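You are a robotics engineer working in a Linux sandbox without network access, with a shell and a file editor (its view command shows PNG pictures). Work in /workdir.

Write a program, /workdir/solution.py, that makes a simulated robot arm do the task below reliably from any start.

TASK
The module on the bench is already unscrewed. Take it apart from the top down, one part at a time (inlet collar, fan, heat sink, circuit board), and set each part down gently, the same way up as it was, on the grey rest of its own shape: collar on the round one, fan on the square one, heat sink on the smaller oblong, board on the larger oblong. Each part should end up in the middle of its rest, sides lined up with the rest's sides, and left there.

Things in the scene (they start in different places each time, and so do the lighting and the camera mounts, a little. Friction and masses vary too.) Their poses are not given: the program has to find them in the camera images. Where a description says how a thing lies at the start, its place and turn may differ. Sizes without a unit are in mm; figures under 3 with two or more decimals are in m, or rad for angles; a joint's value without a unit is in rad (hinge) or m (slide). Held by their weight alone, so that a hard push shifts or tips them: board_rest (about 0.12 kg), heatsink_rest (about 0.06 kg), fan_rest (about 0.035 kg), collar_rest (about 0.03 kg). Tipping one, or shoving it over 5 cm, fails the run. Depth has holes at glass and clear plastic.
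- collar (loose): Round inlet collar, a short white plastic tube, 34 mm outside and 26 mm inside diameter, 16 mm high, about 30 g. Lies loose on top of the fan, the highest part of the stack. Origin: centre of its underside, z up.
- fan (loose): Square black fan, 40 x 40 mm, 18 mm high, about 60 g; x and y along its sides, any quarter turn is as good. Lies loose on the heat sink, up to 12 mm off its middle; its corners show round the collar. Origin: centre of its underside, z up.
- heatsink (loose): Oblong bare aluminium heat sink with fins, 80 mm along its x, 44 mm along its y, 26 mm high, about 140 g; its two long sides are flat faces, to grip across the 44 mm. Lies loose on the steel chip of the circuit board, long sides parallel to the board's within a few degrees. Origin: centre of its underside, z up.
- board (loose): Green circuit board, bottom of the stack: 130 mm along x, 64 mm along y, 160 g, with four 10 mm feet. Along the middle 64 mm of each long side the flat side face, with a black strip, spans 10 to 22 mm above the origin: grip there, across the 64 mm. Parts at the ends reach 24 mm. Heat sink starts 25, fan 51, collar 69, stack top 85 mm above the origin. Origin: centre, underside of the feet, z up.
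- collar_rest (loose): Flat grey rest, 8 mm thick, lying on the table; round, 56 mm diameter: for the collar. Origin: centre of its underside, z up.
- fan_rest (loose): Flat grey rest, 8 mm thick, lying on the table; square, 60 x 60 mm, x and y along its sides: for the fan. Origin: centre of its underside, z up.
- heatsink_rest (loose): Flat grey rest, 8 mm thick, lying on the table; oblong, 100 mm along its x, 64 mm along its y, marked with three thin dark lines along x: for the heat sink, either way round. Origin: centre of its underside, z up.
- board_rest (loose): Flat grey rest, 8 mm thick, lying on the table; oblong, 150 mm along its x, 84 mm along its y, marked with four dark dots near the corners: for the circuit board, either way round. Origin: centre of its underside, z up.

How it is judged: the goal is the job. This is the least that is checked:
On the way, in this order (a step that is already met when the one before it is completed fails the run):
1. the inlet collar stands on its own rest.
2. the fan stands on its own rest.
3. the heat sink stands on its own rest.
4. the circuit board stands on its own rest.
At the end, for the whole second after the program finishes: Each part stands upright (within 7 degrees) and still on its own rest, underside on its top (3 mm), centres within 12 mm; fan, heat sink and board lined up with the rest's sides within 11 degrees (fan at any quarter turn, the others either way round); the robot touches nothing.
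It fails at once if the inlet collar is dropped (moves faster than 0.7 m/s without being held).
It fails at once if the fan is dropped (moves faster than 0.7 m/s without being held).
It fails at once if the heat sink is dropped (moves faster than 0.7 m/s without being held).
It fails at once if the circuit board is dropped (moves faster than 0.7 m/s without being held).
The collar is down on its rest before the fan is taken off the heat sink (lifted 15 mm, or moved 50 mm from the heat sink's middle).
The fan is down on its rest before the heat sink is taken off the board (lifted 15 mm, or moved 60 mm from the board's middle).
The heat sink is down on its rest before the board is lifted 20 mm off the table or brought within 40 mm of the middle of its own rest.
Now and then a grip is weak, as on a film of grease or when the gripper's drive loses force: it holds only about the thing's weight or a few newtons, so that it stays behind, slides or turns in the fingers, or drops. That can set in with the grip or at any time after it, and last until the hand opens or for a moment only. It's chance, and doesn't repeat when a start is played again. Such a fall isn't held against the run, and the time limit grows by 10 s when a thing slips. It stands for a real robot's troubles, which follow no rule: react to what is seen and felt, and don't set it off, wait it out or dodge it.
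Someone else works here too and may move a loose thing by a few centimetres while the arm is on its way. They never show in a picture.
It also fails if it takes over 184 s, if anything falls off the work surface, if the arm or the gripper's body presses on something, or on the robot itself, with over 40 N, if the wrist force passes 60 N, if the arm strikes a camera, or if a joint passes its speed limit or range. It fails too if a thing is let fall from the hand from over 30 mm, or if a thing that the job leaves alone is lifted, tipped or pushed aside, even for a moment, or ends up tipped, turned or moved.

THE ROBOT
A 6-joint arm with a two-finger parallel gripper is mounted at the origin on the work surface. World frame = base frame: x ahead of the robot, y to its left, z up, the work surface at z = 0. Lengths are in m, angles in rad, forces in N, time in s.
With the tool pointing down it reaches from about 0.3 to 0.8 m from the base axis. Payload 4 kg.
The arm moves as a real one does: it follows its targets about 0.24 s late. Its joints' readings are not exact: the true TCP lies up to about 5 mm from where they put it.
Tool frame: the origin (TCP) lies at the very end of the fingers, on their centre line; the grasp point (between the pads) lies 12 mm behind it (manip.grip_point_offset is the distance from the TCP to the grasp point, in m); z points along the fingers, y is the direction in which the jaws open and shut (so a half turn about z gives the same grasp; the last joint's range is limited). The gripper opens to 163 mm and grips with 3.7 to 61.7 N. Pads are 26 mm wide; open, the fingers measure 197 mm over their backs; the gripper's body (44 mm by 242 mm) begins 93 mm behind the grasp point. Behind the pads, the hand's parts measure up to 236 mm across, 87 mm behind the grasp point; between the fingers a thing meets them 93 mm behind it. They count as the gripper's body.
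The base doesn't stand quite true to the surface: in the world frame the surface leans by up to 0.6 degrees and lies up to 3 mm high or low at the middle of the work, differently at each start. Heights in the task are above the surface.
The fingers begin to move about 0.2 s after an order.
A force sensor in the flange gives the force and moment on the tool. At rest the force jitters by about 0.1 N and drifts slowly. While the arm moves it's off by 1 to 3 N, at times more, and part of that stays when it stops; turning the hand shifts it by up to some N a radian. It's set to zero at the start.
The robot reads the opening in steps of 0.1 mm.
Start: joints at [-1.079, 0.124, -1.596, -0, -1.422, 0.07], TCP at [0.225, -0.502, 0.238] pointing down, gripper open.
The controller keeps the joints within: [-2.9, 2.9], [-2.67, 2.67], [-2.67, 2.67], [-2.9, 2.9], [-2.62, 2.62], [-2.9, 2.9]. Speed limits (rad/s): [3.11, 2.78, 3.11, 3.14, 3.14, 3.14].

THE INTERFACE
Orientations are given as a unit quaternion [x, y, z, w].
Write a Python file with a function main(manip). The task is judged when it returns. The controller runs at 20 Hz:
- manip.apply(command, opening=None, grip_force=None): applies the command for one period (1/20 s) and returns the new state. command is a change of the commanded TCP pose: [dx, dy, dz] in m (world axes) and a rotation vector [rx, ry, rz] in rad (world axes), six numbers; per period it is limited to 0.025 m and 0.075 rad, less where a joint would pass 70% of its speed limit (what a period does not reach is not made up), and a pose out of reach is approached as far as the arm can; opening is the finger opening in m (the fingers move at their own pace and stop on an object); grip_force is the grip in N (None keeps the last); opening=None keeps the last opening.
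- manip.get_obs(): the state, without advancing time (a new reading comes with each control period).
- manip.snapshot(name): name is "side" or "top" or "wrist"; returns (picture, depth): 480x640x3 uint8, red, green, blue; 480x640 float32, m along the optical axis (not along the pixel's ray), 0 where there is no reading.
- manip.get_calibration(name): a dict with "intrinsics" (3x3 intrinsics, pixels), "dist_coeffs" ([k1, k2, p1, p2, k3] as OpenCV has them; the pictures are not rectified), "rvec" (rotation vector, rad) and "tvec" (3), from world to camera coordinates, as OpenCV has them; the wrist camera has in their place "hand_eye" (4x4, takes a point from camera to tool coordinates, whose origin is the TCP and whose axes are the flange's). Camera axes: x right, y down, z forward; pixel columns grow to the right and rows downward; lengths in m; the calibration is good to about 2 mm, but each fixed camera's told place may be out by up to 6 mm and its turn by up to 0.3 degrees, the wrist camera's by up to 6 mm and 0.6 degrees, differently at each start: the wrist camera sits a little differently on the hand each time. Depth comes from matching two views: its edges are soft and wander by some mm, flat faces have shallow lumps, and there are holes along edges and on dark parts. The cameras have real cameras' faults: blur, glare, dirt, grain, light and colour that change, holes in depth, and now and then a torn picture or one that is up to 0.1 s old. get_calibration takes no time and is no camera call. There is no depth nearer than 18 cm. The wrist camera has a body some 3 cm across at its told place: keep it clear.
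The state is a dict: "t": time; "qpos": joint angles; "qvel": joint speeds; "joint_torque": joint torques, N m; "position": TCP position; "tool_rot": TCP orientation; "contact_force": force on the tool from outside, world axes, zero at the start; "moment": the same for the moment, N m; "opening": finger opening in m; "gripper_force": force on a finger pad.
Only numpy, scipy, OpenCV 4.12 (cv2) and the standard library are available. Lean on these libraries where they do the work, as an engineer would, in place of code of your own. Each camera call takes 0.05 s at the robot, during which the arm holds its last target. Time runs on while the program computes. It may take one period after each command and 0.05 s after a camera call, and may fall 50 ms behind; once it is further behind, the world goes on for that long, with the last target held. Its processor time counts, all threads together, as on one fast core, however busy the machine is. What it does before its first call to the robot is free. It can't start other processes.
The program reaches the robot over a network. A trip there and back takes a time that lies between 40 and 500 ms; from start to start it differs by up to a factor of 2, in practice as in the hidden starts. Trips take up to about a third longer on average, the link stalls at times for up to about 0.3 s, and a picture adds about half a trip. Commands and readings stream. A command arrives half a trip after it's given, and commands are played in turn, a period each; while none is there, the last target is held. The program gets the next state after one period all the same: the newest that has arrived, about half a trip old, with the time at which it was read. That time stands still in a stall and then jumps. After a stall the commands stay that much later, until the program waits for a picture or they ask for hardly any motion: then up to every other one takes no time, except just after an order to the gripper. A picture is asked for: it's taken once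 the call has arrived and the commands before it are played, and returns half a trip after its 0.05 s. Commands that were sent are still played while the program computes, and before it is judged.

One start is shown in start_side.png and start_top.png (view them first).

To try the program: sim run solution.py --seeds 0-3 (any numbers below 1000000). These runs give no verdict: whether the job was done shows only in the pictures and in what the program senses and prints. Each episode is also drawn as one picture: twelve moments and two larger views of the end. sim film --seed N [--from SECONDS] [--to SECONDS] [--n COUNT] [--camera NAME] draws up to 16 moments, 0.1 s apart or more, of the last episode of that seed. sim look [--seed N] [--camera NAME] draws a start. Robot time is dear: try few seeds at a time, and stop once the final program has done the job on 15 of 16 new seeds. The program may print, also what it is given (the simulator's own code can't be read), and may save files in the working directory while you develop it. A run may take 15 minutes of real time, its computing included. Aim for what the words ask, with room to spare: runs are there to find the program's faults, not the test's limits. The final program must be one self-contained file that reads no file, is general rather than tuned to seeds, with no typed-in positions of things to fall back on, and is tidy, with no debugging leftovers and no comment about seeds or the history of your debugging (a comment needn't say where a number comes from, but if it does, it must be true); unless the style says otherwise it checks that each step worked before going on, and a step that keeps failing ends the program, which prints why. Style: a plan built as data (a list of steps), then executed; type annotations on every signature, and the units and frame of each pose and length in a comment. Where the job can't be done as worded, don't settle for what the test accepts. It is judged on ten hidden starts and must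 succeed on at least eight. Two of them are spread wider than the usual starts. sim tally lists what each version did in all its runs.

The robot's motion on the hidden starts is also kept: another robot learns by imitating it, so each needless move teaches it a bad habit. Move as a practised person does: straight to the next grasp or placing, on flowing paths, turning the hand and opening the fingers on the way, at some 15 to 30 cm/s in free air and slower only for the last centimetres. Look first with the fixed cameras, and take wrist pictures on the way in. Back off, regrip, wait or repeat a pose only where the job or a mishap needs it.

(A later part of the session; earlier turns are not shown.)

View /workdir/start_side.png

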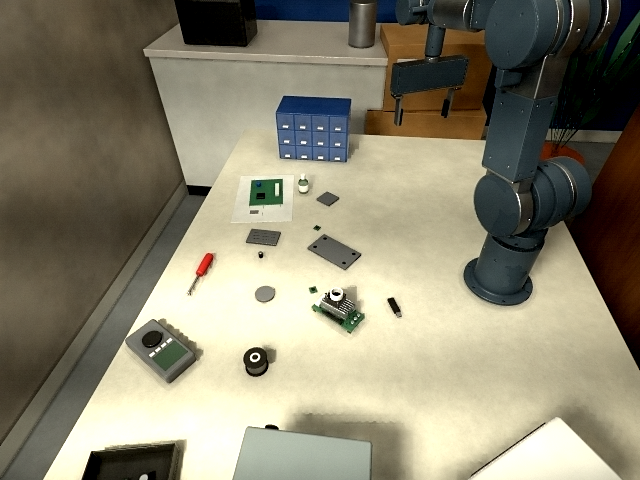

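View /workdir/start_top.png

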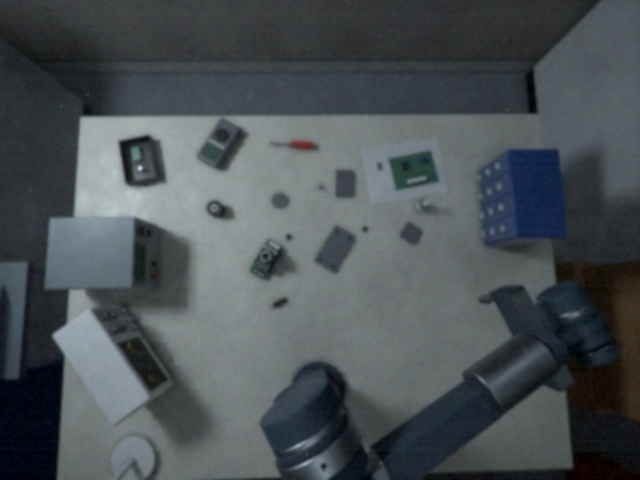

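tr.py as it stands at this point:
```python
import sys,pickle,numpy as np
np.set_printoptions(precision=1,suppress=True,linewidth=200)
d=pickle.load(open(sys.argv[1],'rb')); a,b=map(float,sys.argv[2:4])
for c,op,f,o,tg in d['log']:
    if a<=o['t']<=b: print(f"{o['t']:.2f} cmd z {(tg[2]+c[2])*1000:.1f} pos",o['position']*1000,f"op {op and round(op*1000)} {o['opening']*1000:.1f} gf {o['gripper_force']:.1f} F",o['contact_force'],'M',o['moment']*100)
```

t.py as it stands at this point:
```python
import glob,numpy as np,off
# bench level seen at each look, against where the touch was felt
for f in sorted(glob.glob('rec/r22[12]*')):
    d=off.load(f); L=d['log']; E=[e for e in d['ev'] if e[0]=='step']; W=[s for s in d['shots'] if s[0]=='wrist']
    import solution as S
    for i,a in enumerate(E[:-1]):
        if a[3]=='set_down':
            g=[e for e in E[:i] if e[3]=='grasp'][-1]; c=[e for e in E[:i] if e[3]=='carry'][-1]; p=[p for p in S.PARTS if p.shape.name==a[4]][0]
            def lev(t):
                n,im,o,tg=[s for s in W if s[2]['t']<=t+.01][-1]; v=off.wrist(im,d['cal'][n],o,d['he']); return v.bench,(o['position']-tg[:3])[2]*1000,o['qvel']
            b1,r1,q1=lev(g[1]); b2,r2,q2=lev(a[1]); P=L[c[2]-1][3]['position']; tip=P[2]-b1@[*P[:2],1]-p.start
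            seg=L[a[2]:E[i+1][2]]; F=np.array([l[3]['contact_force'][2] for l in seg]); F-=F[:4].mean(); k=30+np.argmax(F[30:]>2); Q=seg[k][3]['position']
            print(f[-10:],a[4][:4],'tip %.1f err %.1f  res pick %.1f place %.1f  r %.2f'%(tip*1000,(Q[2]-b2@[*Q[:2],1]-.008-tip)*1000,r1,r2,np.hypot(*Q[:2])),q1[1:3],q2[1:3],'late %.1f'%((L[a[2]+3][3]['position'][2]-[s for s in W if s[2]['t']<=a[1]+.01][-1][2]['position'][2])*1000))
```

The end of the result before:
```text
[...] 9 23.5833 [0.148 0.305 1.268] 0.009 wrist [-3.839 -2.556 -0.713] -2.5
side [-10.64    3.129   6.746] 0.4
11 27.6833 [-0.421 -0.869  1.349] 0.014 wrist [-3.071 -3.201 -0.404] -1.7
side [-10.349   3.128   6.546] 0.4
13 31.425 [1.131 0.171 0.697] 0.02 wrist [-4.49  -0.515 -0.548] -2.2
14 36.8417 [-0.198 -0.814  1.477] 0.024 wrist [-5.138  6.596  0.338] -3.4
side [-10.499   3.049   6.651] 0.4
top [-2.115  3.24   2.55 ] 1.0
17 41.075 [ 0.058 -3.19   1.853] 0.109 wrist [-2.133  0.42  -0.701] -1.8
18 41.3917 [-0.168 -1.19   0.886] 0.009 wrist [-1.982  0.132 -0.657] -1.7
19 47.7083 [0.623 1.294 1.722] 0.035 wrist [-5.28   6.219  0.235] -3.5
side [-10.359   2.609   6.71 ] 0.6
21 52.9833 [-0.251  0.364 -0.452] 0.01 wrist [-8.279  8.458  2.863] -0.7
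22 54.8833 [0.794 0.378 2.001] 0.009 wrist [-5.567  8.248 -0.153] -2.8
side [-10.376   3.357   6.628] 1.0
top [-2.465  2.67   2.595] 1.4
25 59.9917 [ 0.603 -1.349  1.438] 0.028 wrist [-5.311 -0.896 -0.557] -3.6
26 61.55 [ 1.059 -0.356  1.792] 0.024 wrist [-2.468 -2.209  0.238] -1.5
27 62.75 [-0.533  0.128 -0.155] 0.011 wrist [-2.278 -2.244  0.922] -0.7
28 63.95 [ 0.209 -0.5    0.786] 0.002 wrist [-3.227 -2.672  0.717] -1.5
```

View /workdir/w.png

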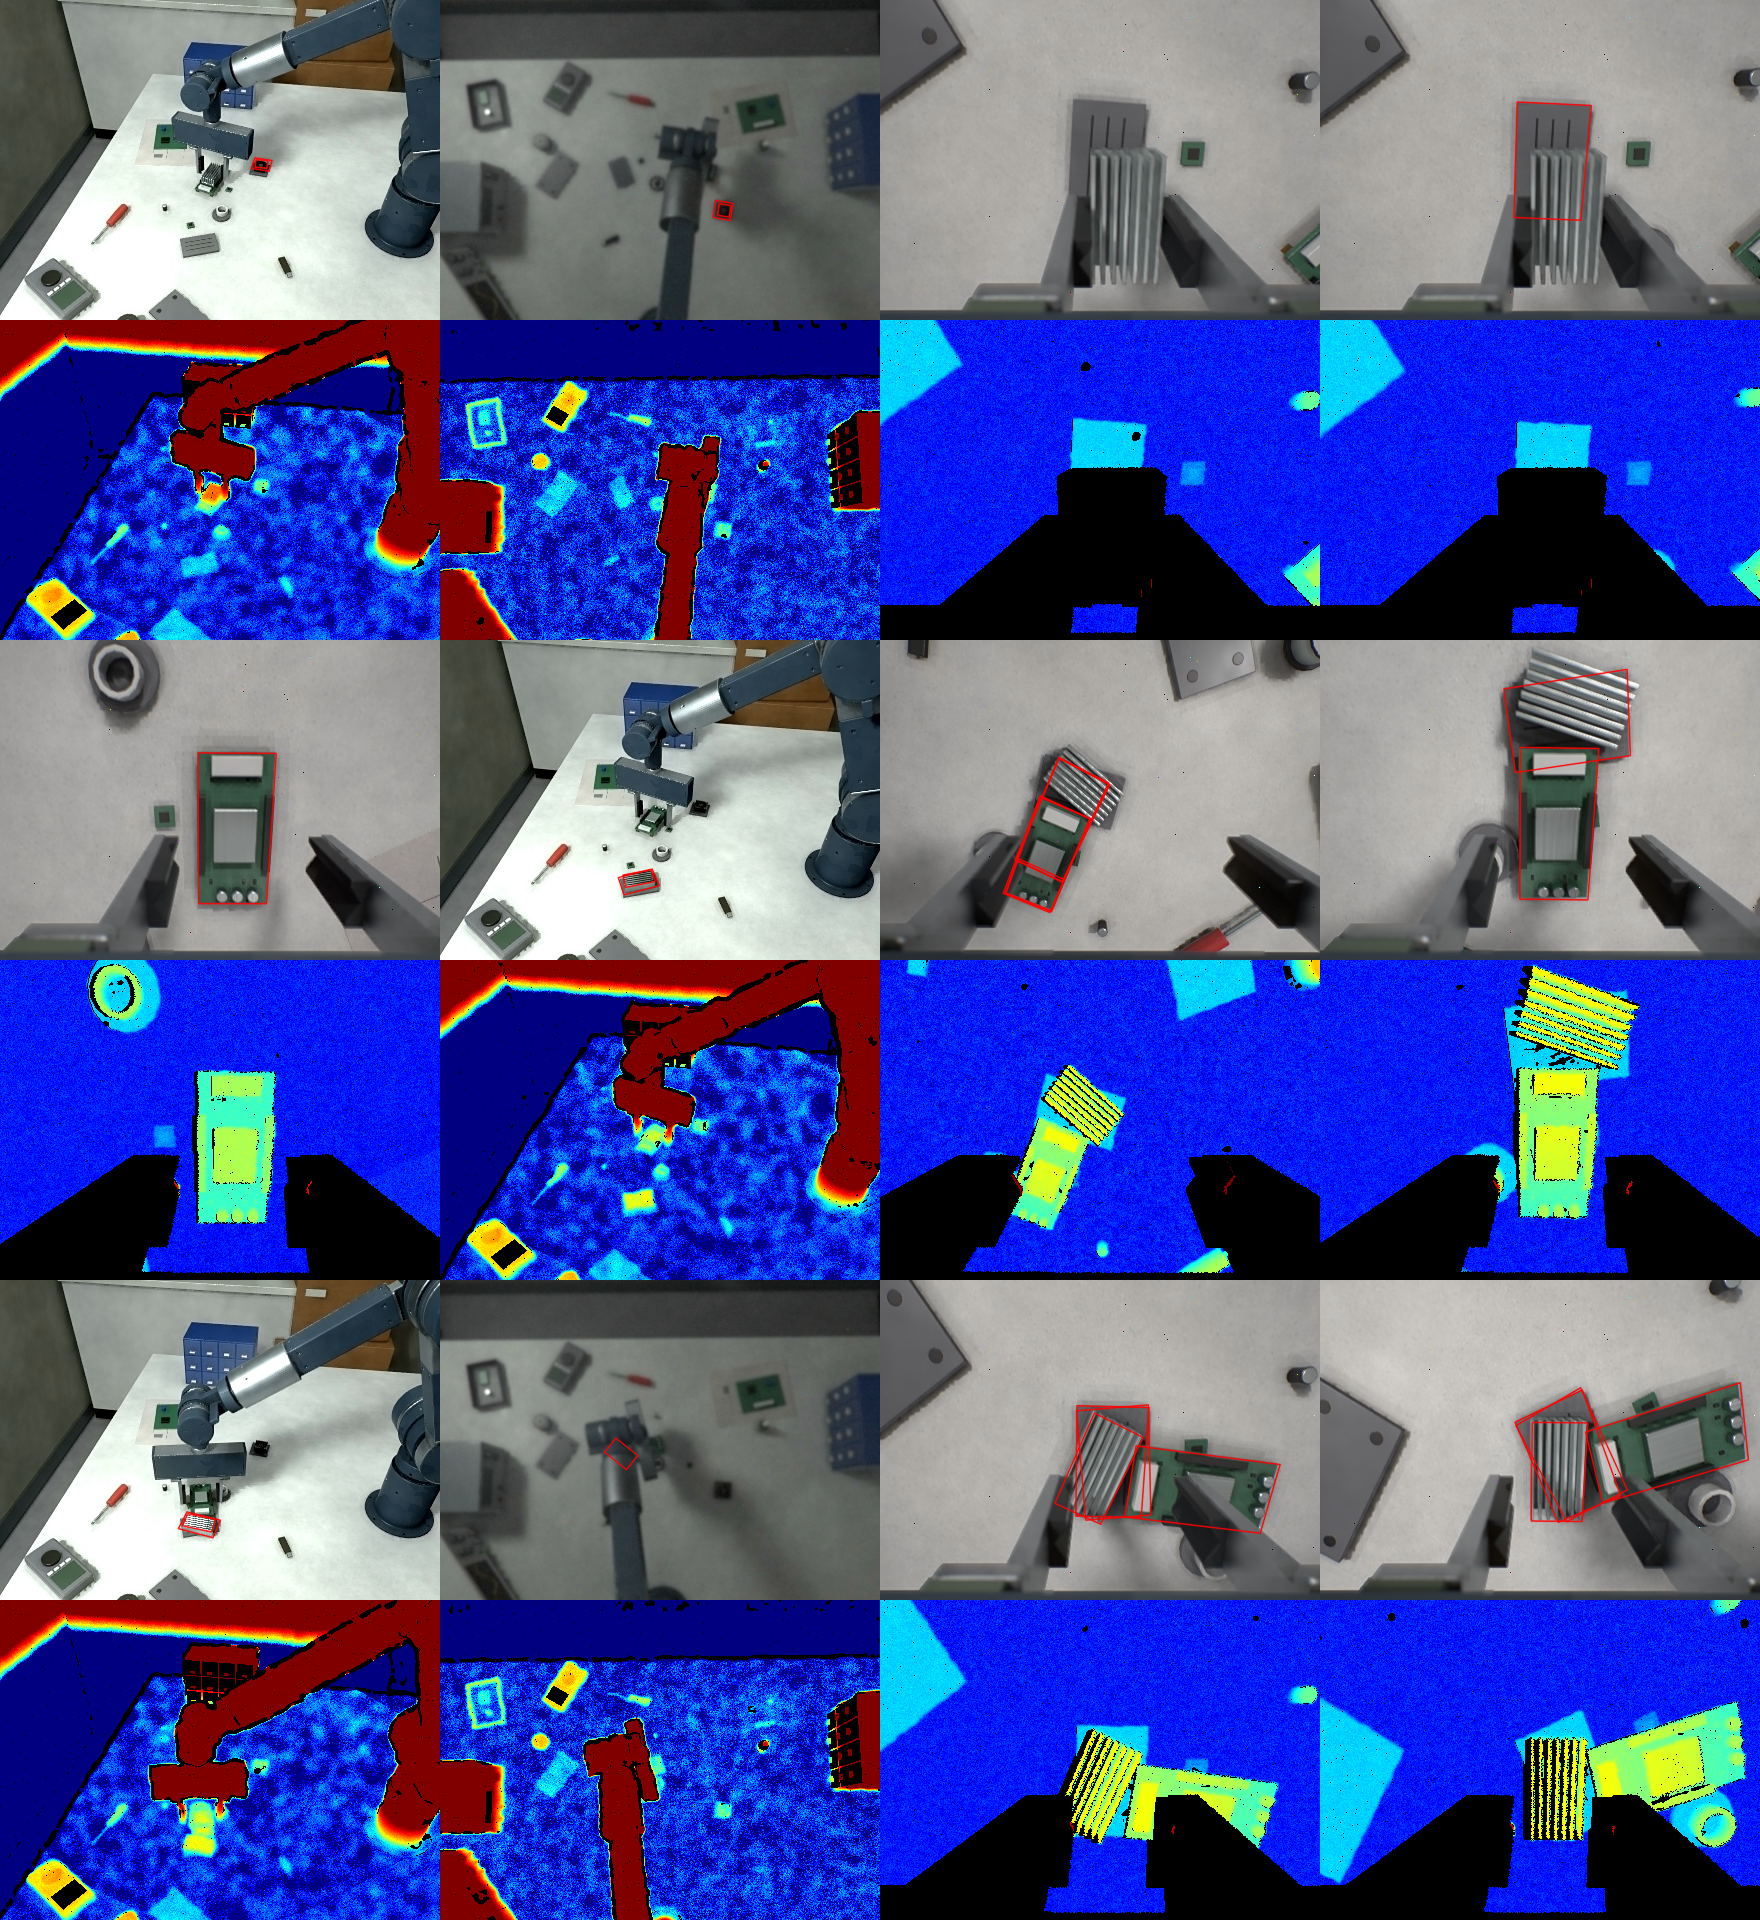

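```bash
cd /workdir; python3 tr.py rec/r22290203254434.pkl 16.2 21.6 | awk 'NR%3==0'; python3 tr.py rec/r22290126945138.pkl 0 0; sed -i 's/r22\[12\]\*/r2229*/' t.py; python3 t.py 2>&1 | grep tip
```

View /workdir/w1.png

```text
16.29 cmd z 17.6 pos [511.3   7.2  29.4] op 0.0 32.5 gf 6.5 F [ 1.1 -2.2 -0.2] M [-1.   1.9  7.2]
16.45 cmd z 15.3 pos [511.1   7.1  24.4] op 0.0 32.5 gf 6.5 F [ 1.5 -1.9 -0.1] M [-0.6  0.8  6.6]
16.60 cmd z 13.2 pos [510.4   7.1  20.9] op 0.0 32.5 gf 6.5 F [ 1.5 -2.1  0.1] M [0.3 1.7 7.1]
16.75 cmd z 12.6 pos [510.2   7.   18.1] op 0.0 32.5 gf 6.5 F [ 2.1 -2.5  0.1] M [0.1 1.6 5.7]
16.89 cmd z 12.3 pos [510.    7.   15.8] op 0.0 32.5 gf 6.5 F [ 1.8 -2.  -0.1] M [-0.4  1.9  5.4]
17.05 cmd z 12.0 pos [509.8   7.   14.2] op 0.0 32.5 gf 6.5 F [ 2.2 -2.2  0.1] M [0.7 1.1 9. ]
17.20 cmd z 11.7 pos [509.9   7.   13.6] op 0.0 32.5 gf 6.5 F [ 1.7 -2.4  0.2] M [-1.7  0.5  5.6]
17.35 cmd z 11.4 pos [509.9   7.   13.2] op 0.0 32.5 gf 6.5 F [ 2.2 -2.1 -0.1] M [0.6 1.  6.7]
17.50 cmd z 11.1 pos [509.9   7.   12.8] op 0.0 32.5 gf 6.5 F [ 1.7 -2.  -0. ] M [-0.8  1.2  5.3]
17.65 cmd z 10.8 pos [509.9   7.   12.5] op 0.0 32.5 gf 6.5 F [ 1.5 -2.1  0.5] M [-0.8  2.6  6.3]
17.80 cmd z 10.5 pos [509.9   7.   12.2] op 0.0 32.5 gf 6.5 F [ 1.9 -2.6  0. ] M [-1.4  2.1  7.6]
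17.94 cmd z 10.2 pos [509.8   7.   11.9] op 0.0 32.5 gf 6.5 F [ 1.7 -2.2 -0.1] M [-0.5  2.2  6. ]
18.10 cmd z 9.9 pos [509.8   7.   11.5] op 0.0 32.5 gf 6.5 F [ 1.5 -2.2  0.1] M [-0.3  1.6  6.8]
18.25 cmd z 9.6 pos [509.8   7.   11.2] op 0.0 32.5 gf 6.5 F [ 1.2 -2.5  0.3] M [-0.2  1.5  6. ]
18.40 cmd z 9.3 pos [509.8   7.   10.9] op 0.0 32.5 gf 6.5 F [ 0.9 -1.9  0.1] M [-0.4  0.7  5.9]
18.55 cmd z 9.0 pos [509.8   7.   10.6] op 0.0 32.5 gf 6.5 F [ 1.6 -2.2  0.1] M [-1.8 -0.6  7.1]
18.70 cmd z 8.7 pos [509.9   7.   10.4] op 0.0 32.5 gf 6.5 F [ 1.5 -2.4  0.9] M [-1.7  3.8  7.3]
18.84 cmd z 8.4 pos [510.    7.   10.2] op 0.0 32.5 gf 6.5 F [ 1.2 -2.3  0.7] M [-5.7  2.9  7.3]
19.00 cmd z 8.1 pos [510.    7.    9.8] op 0.0 32.5 gf 6.5 F [ 1.6 -2.5  0.9] M [-3.7 -0.4  7.3]
19.15 cmd z 7.8 pos [509.8   7.    9.4] op 0.0 32.5 gf 6.5 F [ 1.7 -2.1  0.4] M [ 3.6 -1.1  6.2]
19.30 cmd z 7.5 pos [509.8   7.    9.1] op 0.0 32.5 gf 6.5 F [ 1.3 -2.1  0.9] M [4.7 2.8 6.9]
19.45 cmd z 7.2 pos [509.8   7.    8.8] op 0.0 32.5 gf 6.5 F [ 1.4 -2.1  1. ] M [4.3 1.  6.4]
19.60 cmd z 6.9 pos [509.8   7.    8.5] op 0.0 32.5 gf 6.5 F [ 1.4 -2.1  0.8] M [5.4 3.2 6.4]
19.75 cmd z 6.6 pos [509.8   7.    8.2] op 0.0 32.5 gf 6.5 F [ 1.3 -1.8  0.9] M [5.2 1.  5.4]
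19.90 cmd z 6.3 pos [509.8   7.    7.9] op 0.0 32.5 gf 6.5 F [ 1.6 -2.1  0.9] M [4.7 2.2 6.8]
20.05 cmd z 6.4 pos [509.9   7.    7.7] op 0.0 32.6 gf 7.1 F [ 1.  -1.8  4.2] M [12.2 11.7  7.6]
20.19 cmd z 7.1 pos [510.1   7.    7.7] op 50 32.6 gf 7.2 F [ 1.1 -2.4  7.5] M [18.3 16.5  8.5]
20.35 cmd z 7.1 pos [510.1   7.    7.6] op 50 32.6 gf 6.7 F [ 1.2 -2.4  9. ] M [21.5 16.9  6.9]
20.50 cmd z 7.1 pos [510.1   7.    7.6] op 50 32.6 gf 6.6 F [ 1.2 -2.3  9.2] M [22.8 16.   7.5]
20.65 cmd z 7.2 pos [510.2   6.7   7.7] op 50 46.5 gf 3.9 F [ 1.8 -4.1  7.9] M [-12.    0.6   7.2]
20.80 cmd z 13.8 pos [510.2   6.7   7.7] op 50 49.9 gf 4.0 F [ 1.5 -4.2  8.2] M [-12.4  -0.1   7.8]
20.95 cmd z 34.7 pos [510.2   6.7   7.7] op 58 50.0 gf 4.0 F [ 1.9 -4.6  8.1] M [-13.   -1.    7.2]
21.10 cmd z 55.7 pos [508.8   6.6   8.8] op 58 50.0 gf 0.0 F [ 2.1 -2.3 -0.3] M [-0.6 -2.3  6.5]
21.25 cmd z 62.2 pos [505.9   6.3  20.5] op 58 55.5 gf 0.0 F [ 2. -2. -1.] M [-0.6  2.5  6.4]
21.39 cmd z 62.4 pos [509.4   6.6  41.9] op 58 57.9 gf 0.0 F [ 1.4 -2.9  1.3] M [-0.9 -0.3  7.6]
21.54 cmd z 62.4 pos [511.4   6.8  57. ] op 58 58.0 gf 0.0 F [ 1.6 -2.6  0.3] M [-1.2 -0.   8. ]
421782.pkl coll tip 5.0 err -1.8  res pick 0.8 place 0.9  r 0.61 [0.007 0.001] [0.014 0.014] late -0.5
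421782.pkl fan tip -37.0 err 41.0  res pick 1.4 place 0.1  r 0.57 [ 0.01  -0.004] [-0.006 -0.004] late 0.2
945138.pkl coll tip 5.0 err -0.6  res pick -0.2 place 1.7  r 0.66 [-0.014 -0.014] [0.018 0.021] late -1.0
```

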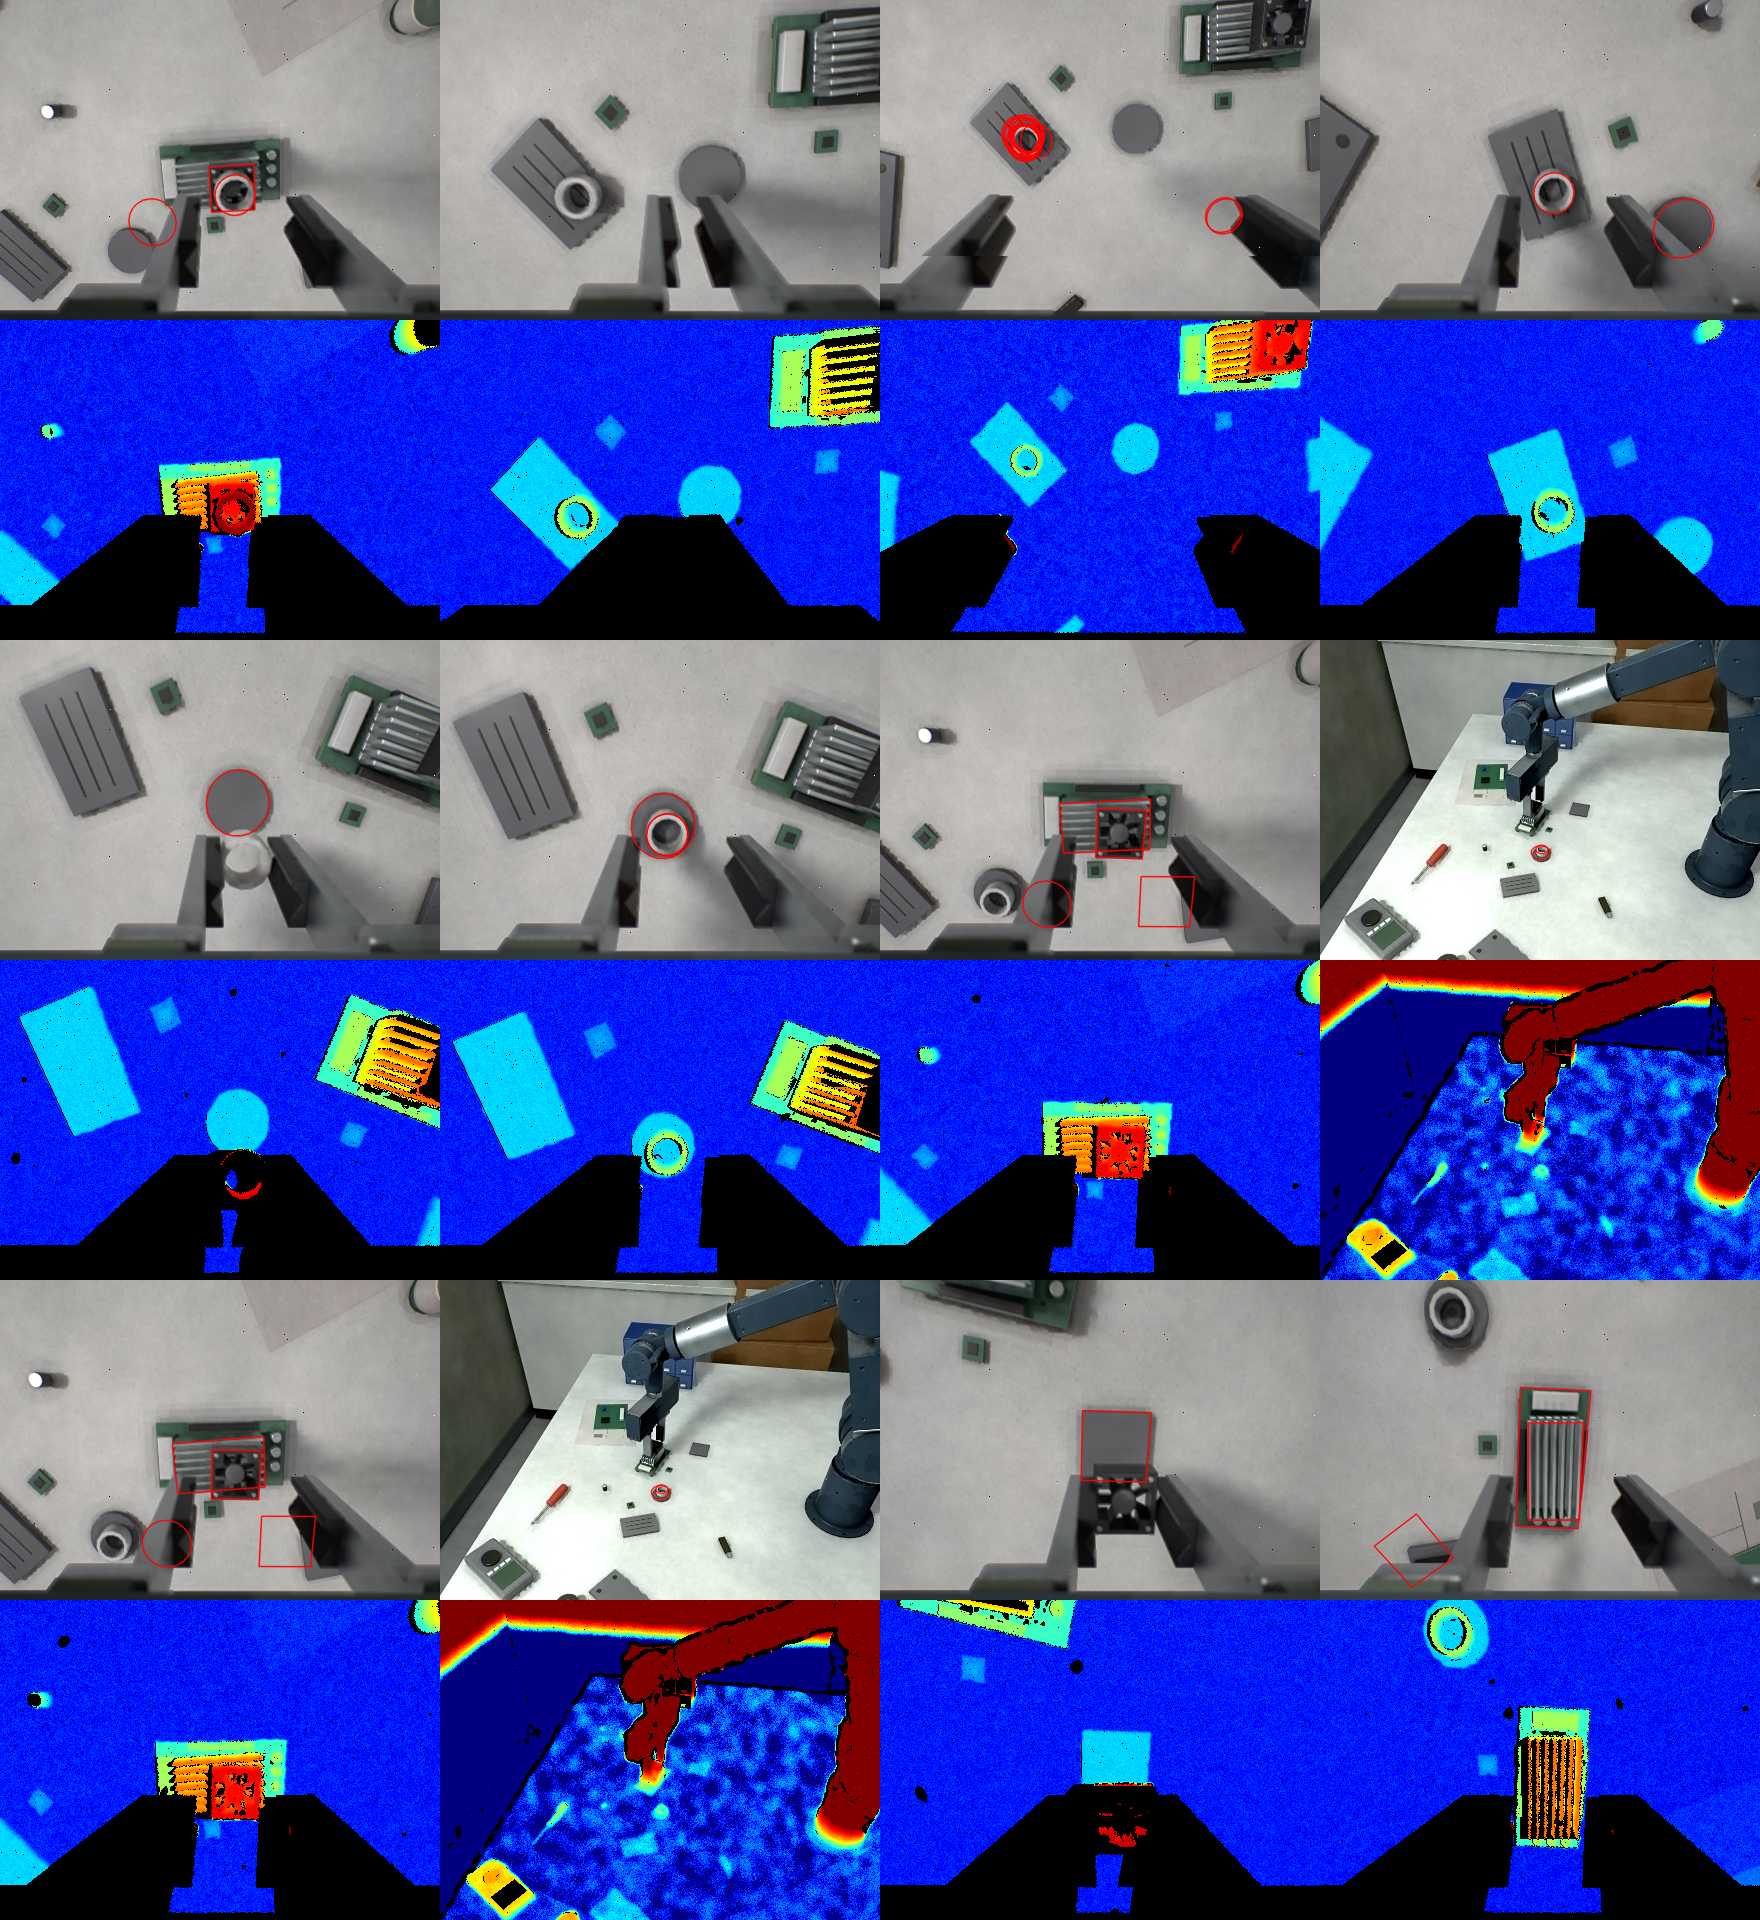

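```bash
cd /workdir; cat > t2.py <<'E'
import glob,pickle,numpy as np
for f in sorted(glob.glob('rec/r22[0-3]*')):
    d=pickle.load(open(f,'rb')); L=d['log']; E=[e for e in d['ev'] if e[0]=='step']
    for a,b in zip(E,E[2:]):
        if a[3]=='carry':
            F=L[a[2]][2]; g=np.array([l[3]['gripper_force'] for l in L[a[2]:b[2]] if l[1]==0])/F
            if g.min()<.95: k=np.argmax(g<.95); print(f[-10:],a[4],k,g[k:k+16:2].round(2))
    M=[e for e in d['ev'] if e[0]=='match' and not e[4] and e[1]>3]
    r=[]
    for a,b in zip(M,M[1:]):
        if a[3]==b[3]+' rest' and b[10]>.45 and b[11]>.2: r.append('%s %s %.2f %.2f %.0f'%(d['shots'][a[2]][0][0],b[3][:3],a[10],b[10],1000*np.linalg.norm(a[8]-b[8])))
    print('      ',r)
E
python3 t2.py
```

```text
       ['s fan 0.83 0.74 1', 't hea 0.83 0.90 2', 's fan 0.85 0.77 1']
385117.pkl board 2 [0.47 0.3  0.3  0.3  0.3  0.3  0.   0.  ]
       ['s col 0.84 0.46 5', 's fan 0.86 0.79 5', 't hea 0.86 0.84 1', 't hea 0.84 0.84 1', 't hea 0.85 0.88 2', 't fan 0.83 0.77 3', 't col 0.85 0.46 3']
982387.pkl board 2 [0.78 0.62 0.62 0.62 0.62 0.62 0.   0.  ]
982387.pkl board 2 [0.63 0.41 0.41 0.41 0.41 0.41 0.   0.  ]
       ['t fan 0.71 0.72 1', 't hea 0.73 0.83 1', 't hea 0.72 0.69 1', 't hea 0.74 0.81 2', 't hea 0.78 0.87 1']
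       ['s col 0.94 0.47 4', 't fan 0.81 0.87 2', 't hea 0.86 0.85 5', 't hea 0.77 0.80 4']
       ['s col 0.94 0.73 2', 't hea 0.75 0.82 0', 't fan 0.88 0.90 2', 't col 0.95 0.66 3']
334718.pkl fan 3 [0.69 0.49 0.49 0.49 0.49 0.49 0.   0.  ]
       ['s fan 0.82 0.79 7', 't hea 0.83 0.91 1', 't hea 0.84 0.92 1', 't fan 0.68 0.59 7', 't col 0.92 0.47 3']
       ['t fan 0.91 0.88 2', 't hea 0.89 0.92 0', 't hea 0.90 0.92 1', 't fan 0.55 0.73 4']
791068.pkl fan 3 [0.25 0.14 0.14 0.14 0.14 0.14 0.   0.  ]
       ['s hea 0.58 0.59 6', 't fan 0.91 0.86 1', 't col 0.51 0.77 7']
416534.pkl fan 3 [0.56 0.14 0.14 0.14 0.14 0.14 0.   0.  ]
       ['s col 0.86 0.48 4', 's col 0.89 0.53 3', 's fan 0.61 0.78 7', 't hea 0.85 0.85 2']
       ['s fan 0.74 0.70 5', 't hea 0.60 0.76 2', 't hea 0.83 0.91 2']
421782.pkl fan 34 [0.]
       ['s col 0.92 0.70 1', 's col 0.93 0.65 2']
945138.pkl collar 3 [0.56 0.18 0.18 0.18 0.18 0.   0.   0.  ]
945138.pkl fan 46 [0.  0.  0.  0.  0.  2.2]
945138.pkl board 23 [0. 0. 0. 0. 0. 0.]
       ['s col 0.47 0.69 10', 's col 0.56 0.75 5', 't hea 0.81 0.89 1', 't hea 0.79 0.86 1', 't hea 0.89 0.89 1', 't hea 0.87 0.90 2', 't fan 0.73 0.74 2']
       []
254434.pkl collar 27 [0. 0.]
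254434.pkl collar 6 [0.68 0.66 0.65 0.65 0.65 0.65 0.65 0.65]
254434.pkl fan 3 [0.25 0.19 0.19 0.19 0.19 0.   0.   0.  ]
254434.pkl board 24 [0. 0. 0. 0. 0. 0.]
       ['s col 0.67 0.79 5', 's col 0.76 0.75 4', 's fan 0.68 0.72 20', 't fan 0.94 0.87 2', 's hea 0.46 0.50 10', 's hea 0.58 0.53 15']
```

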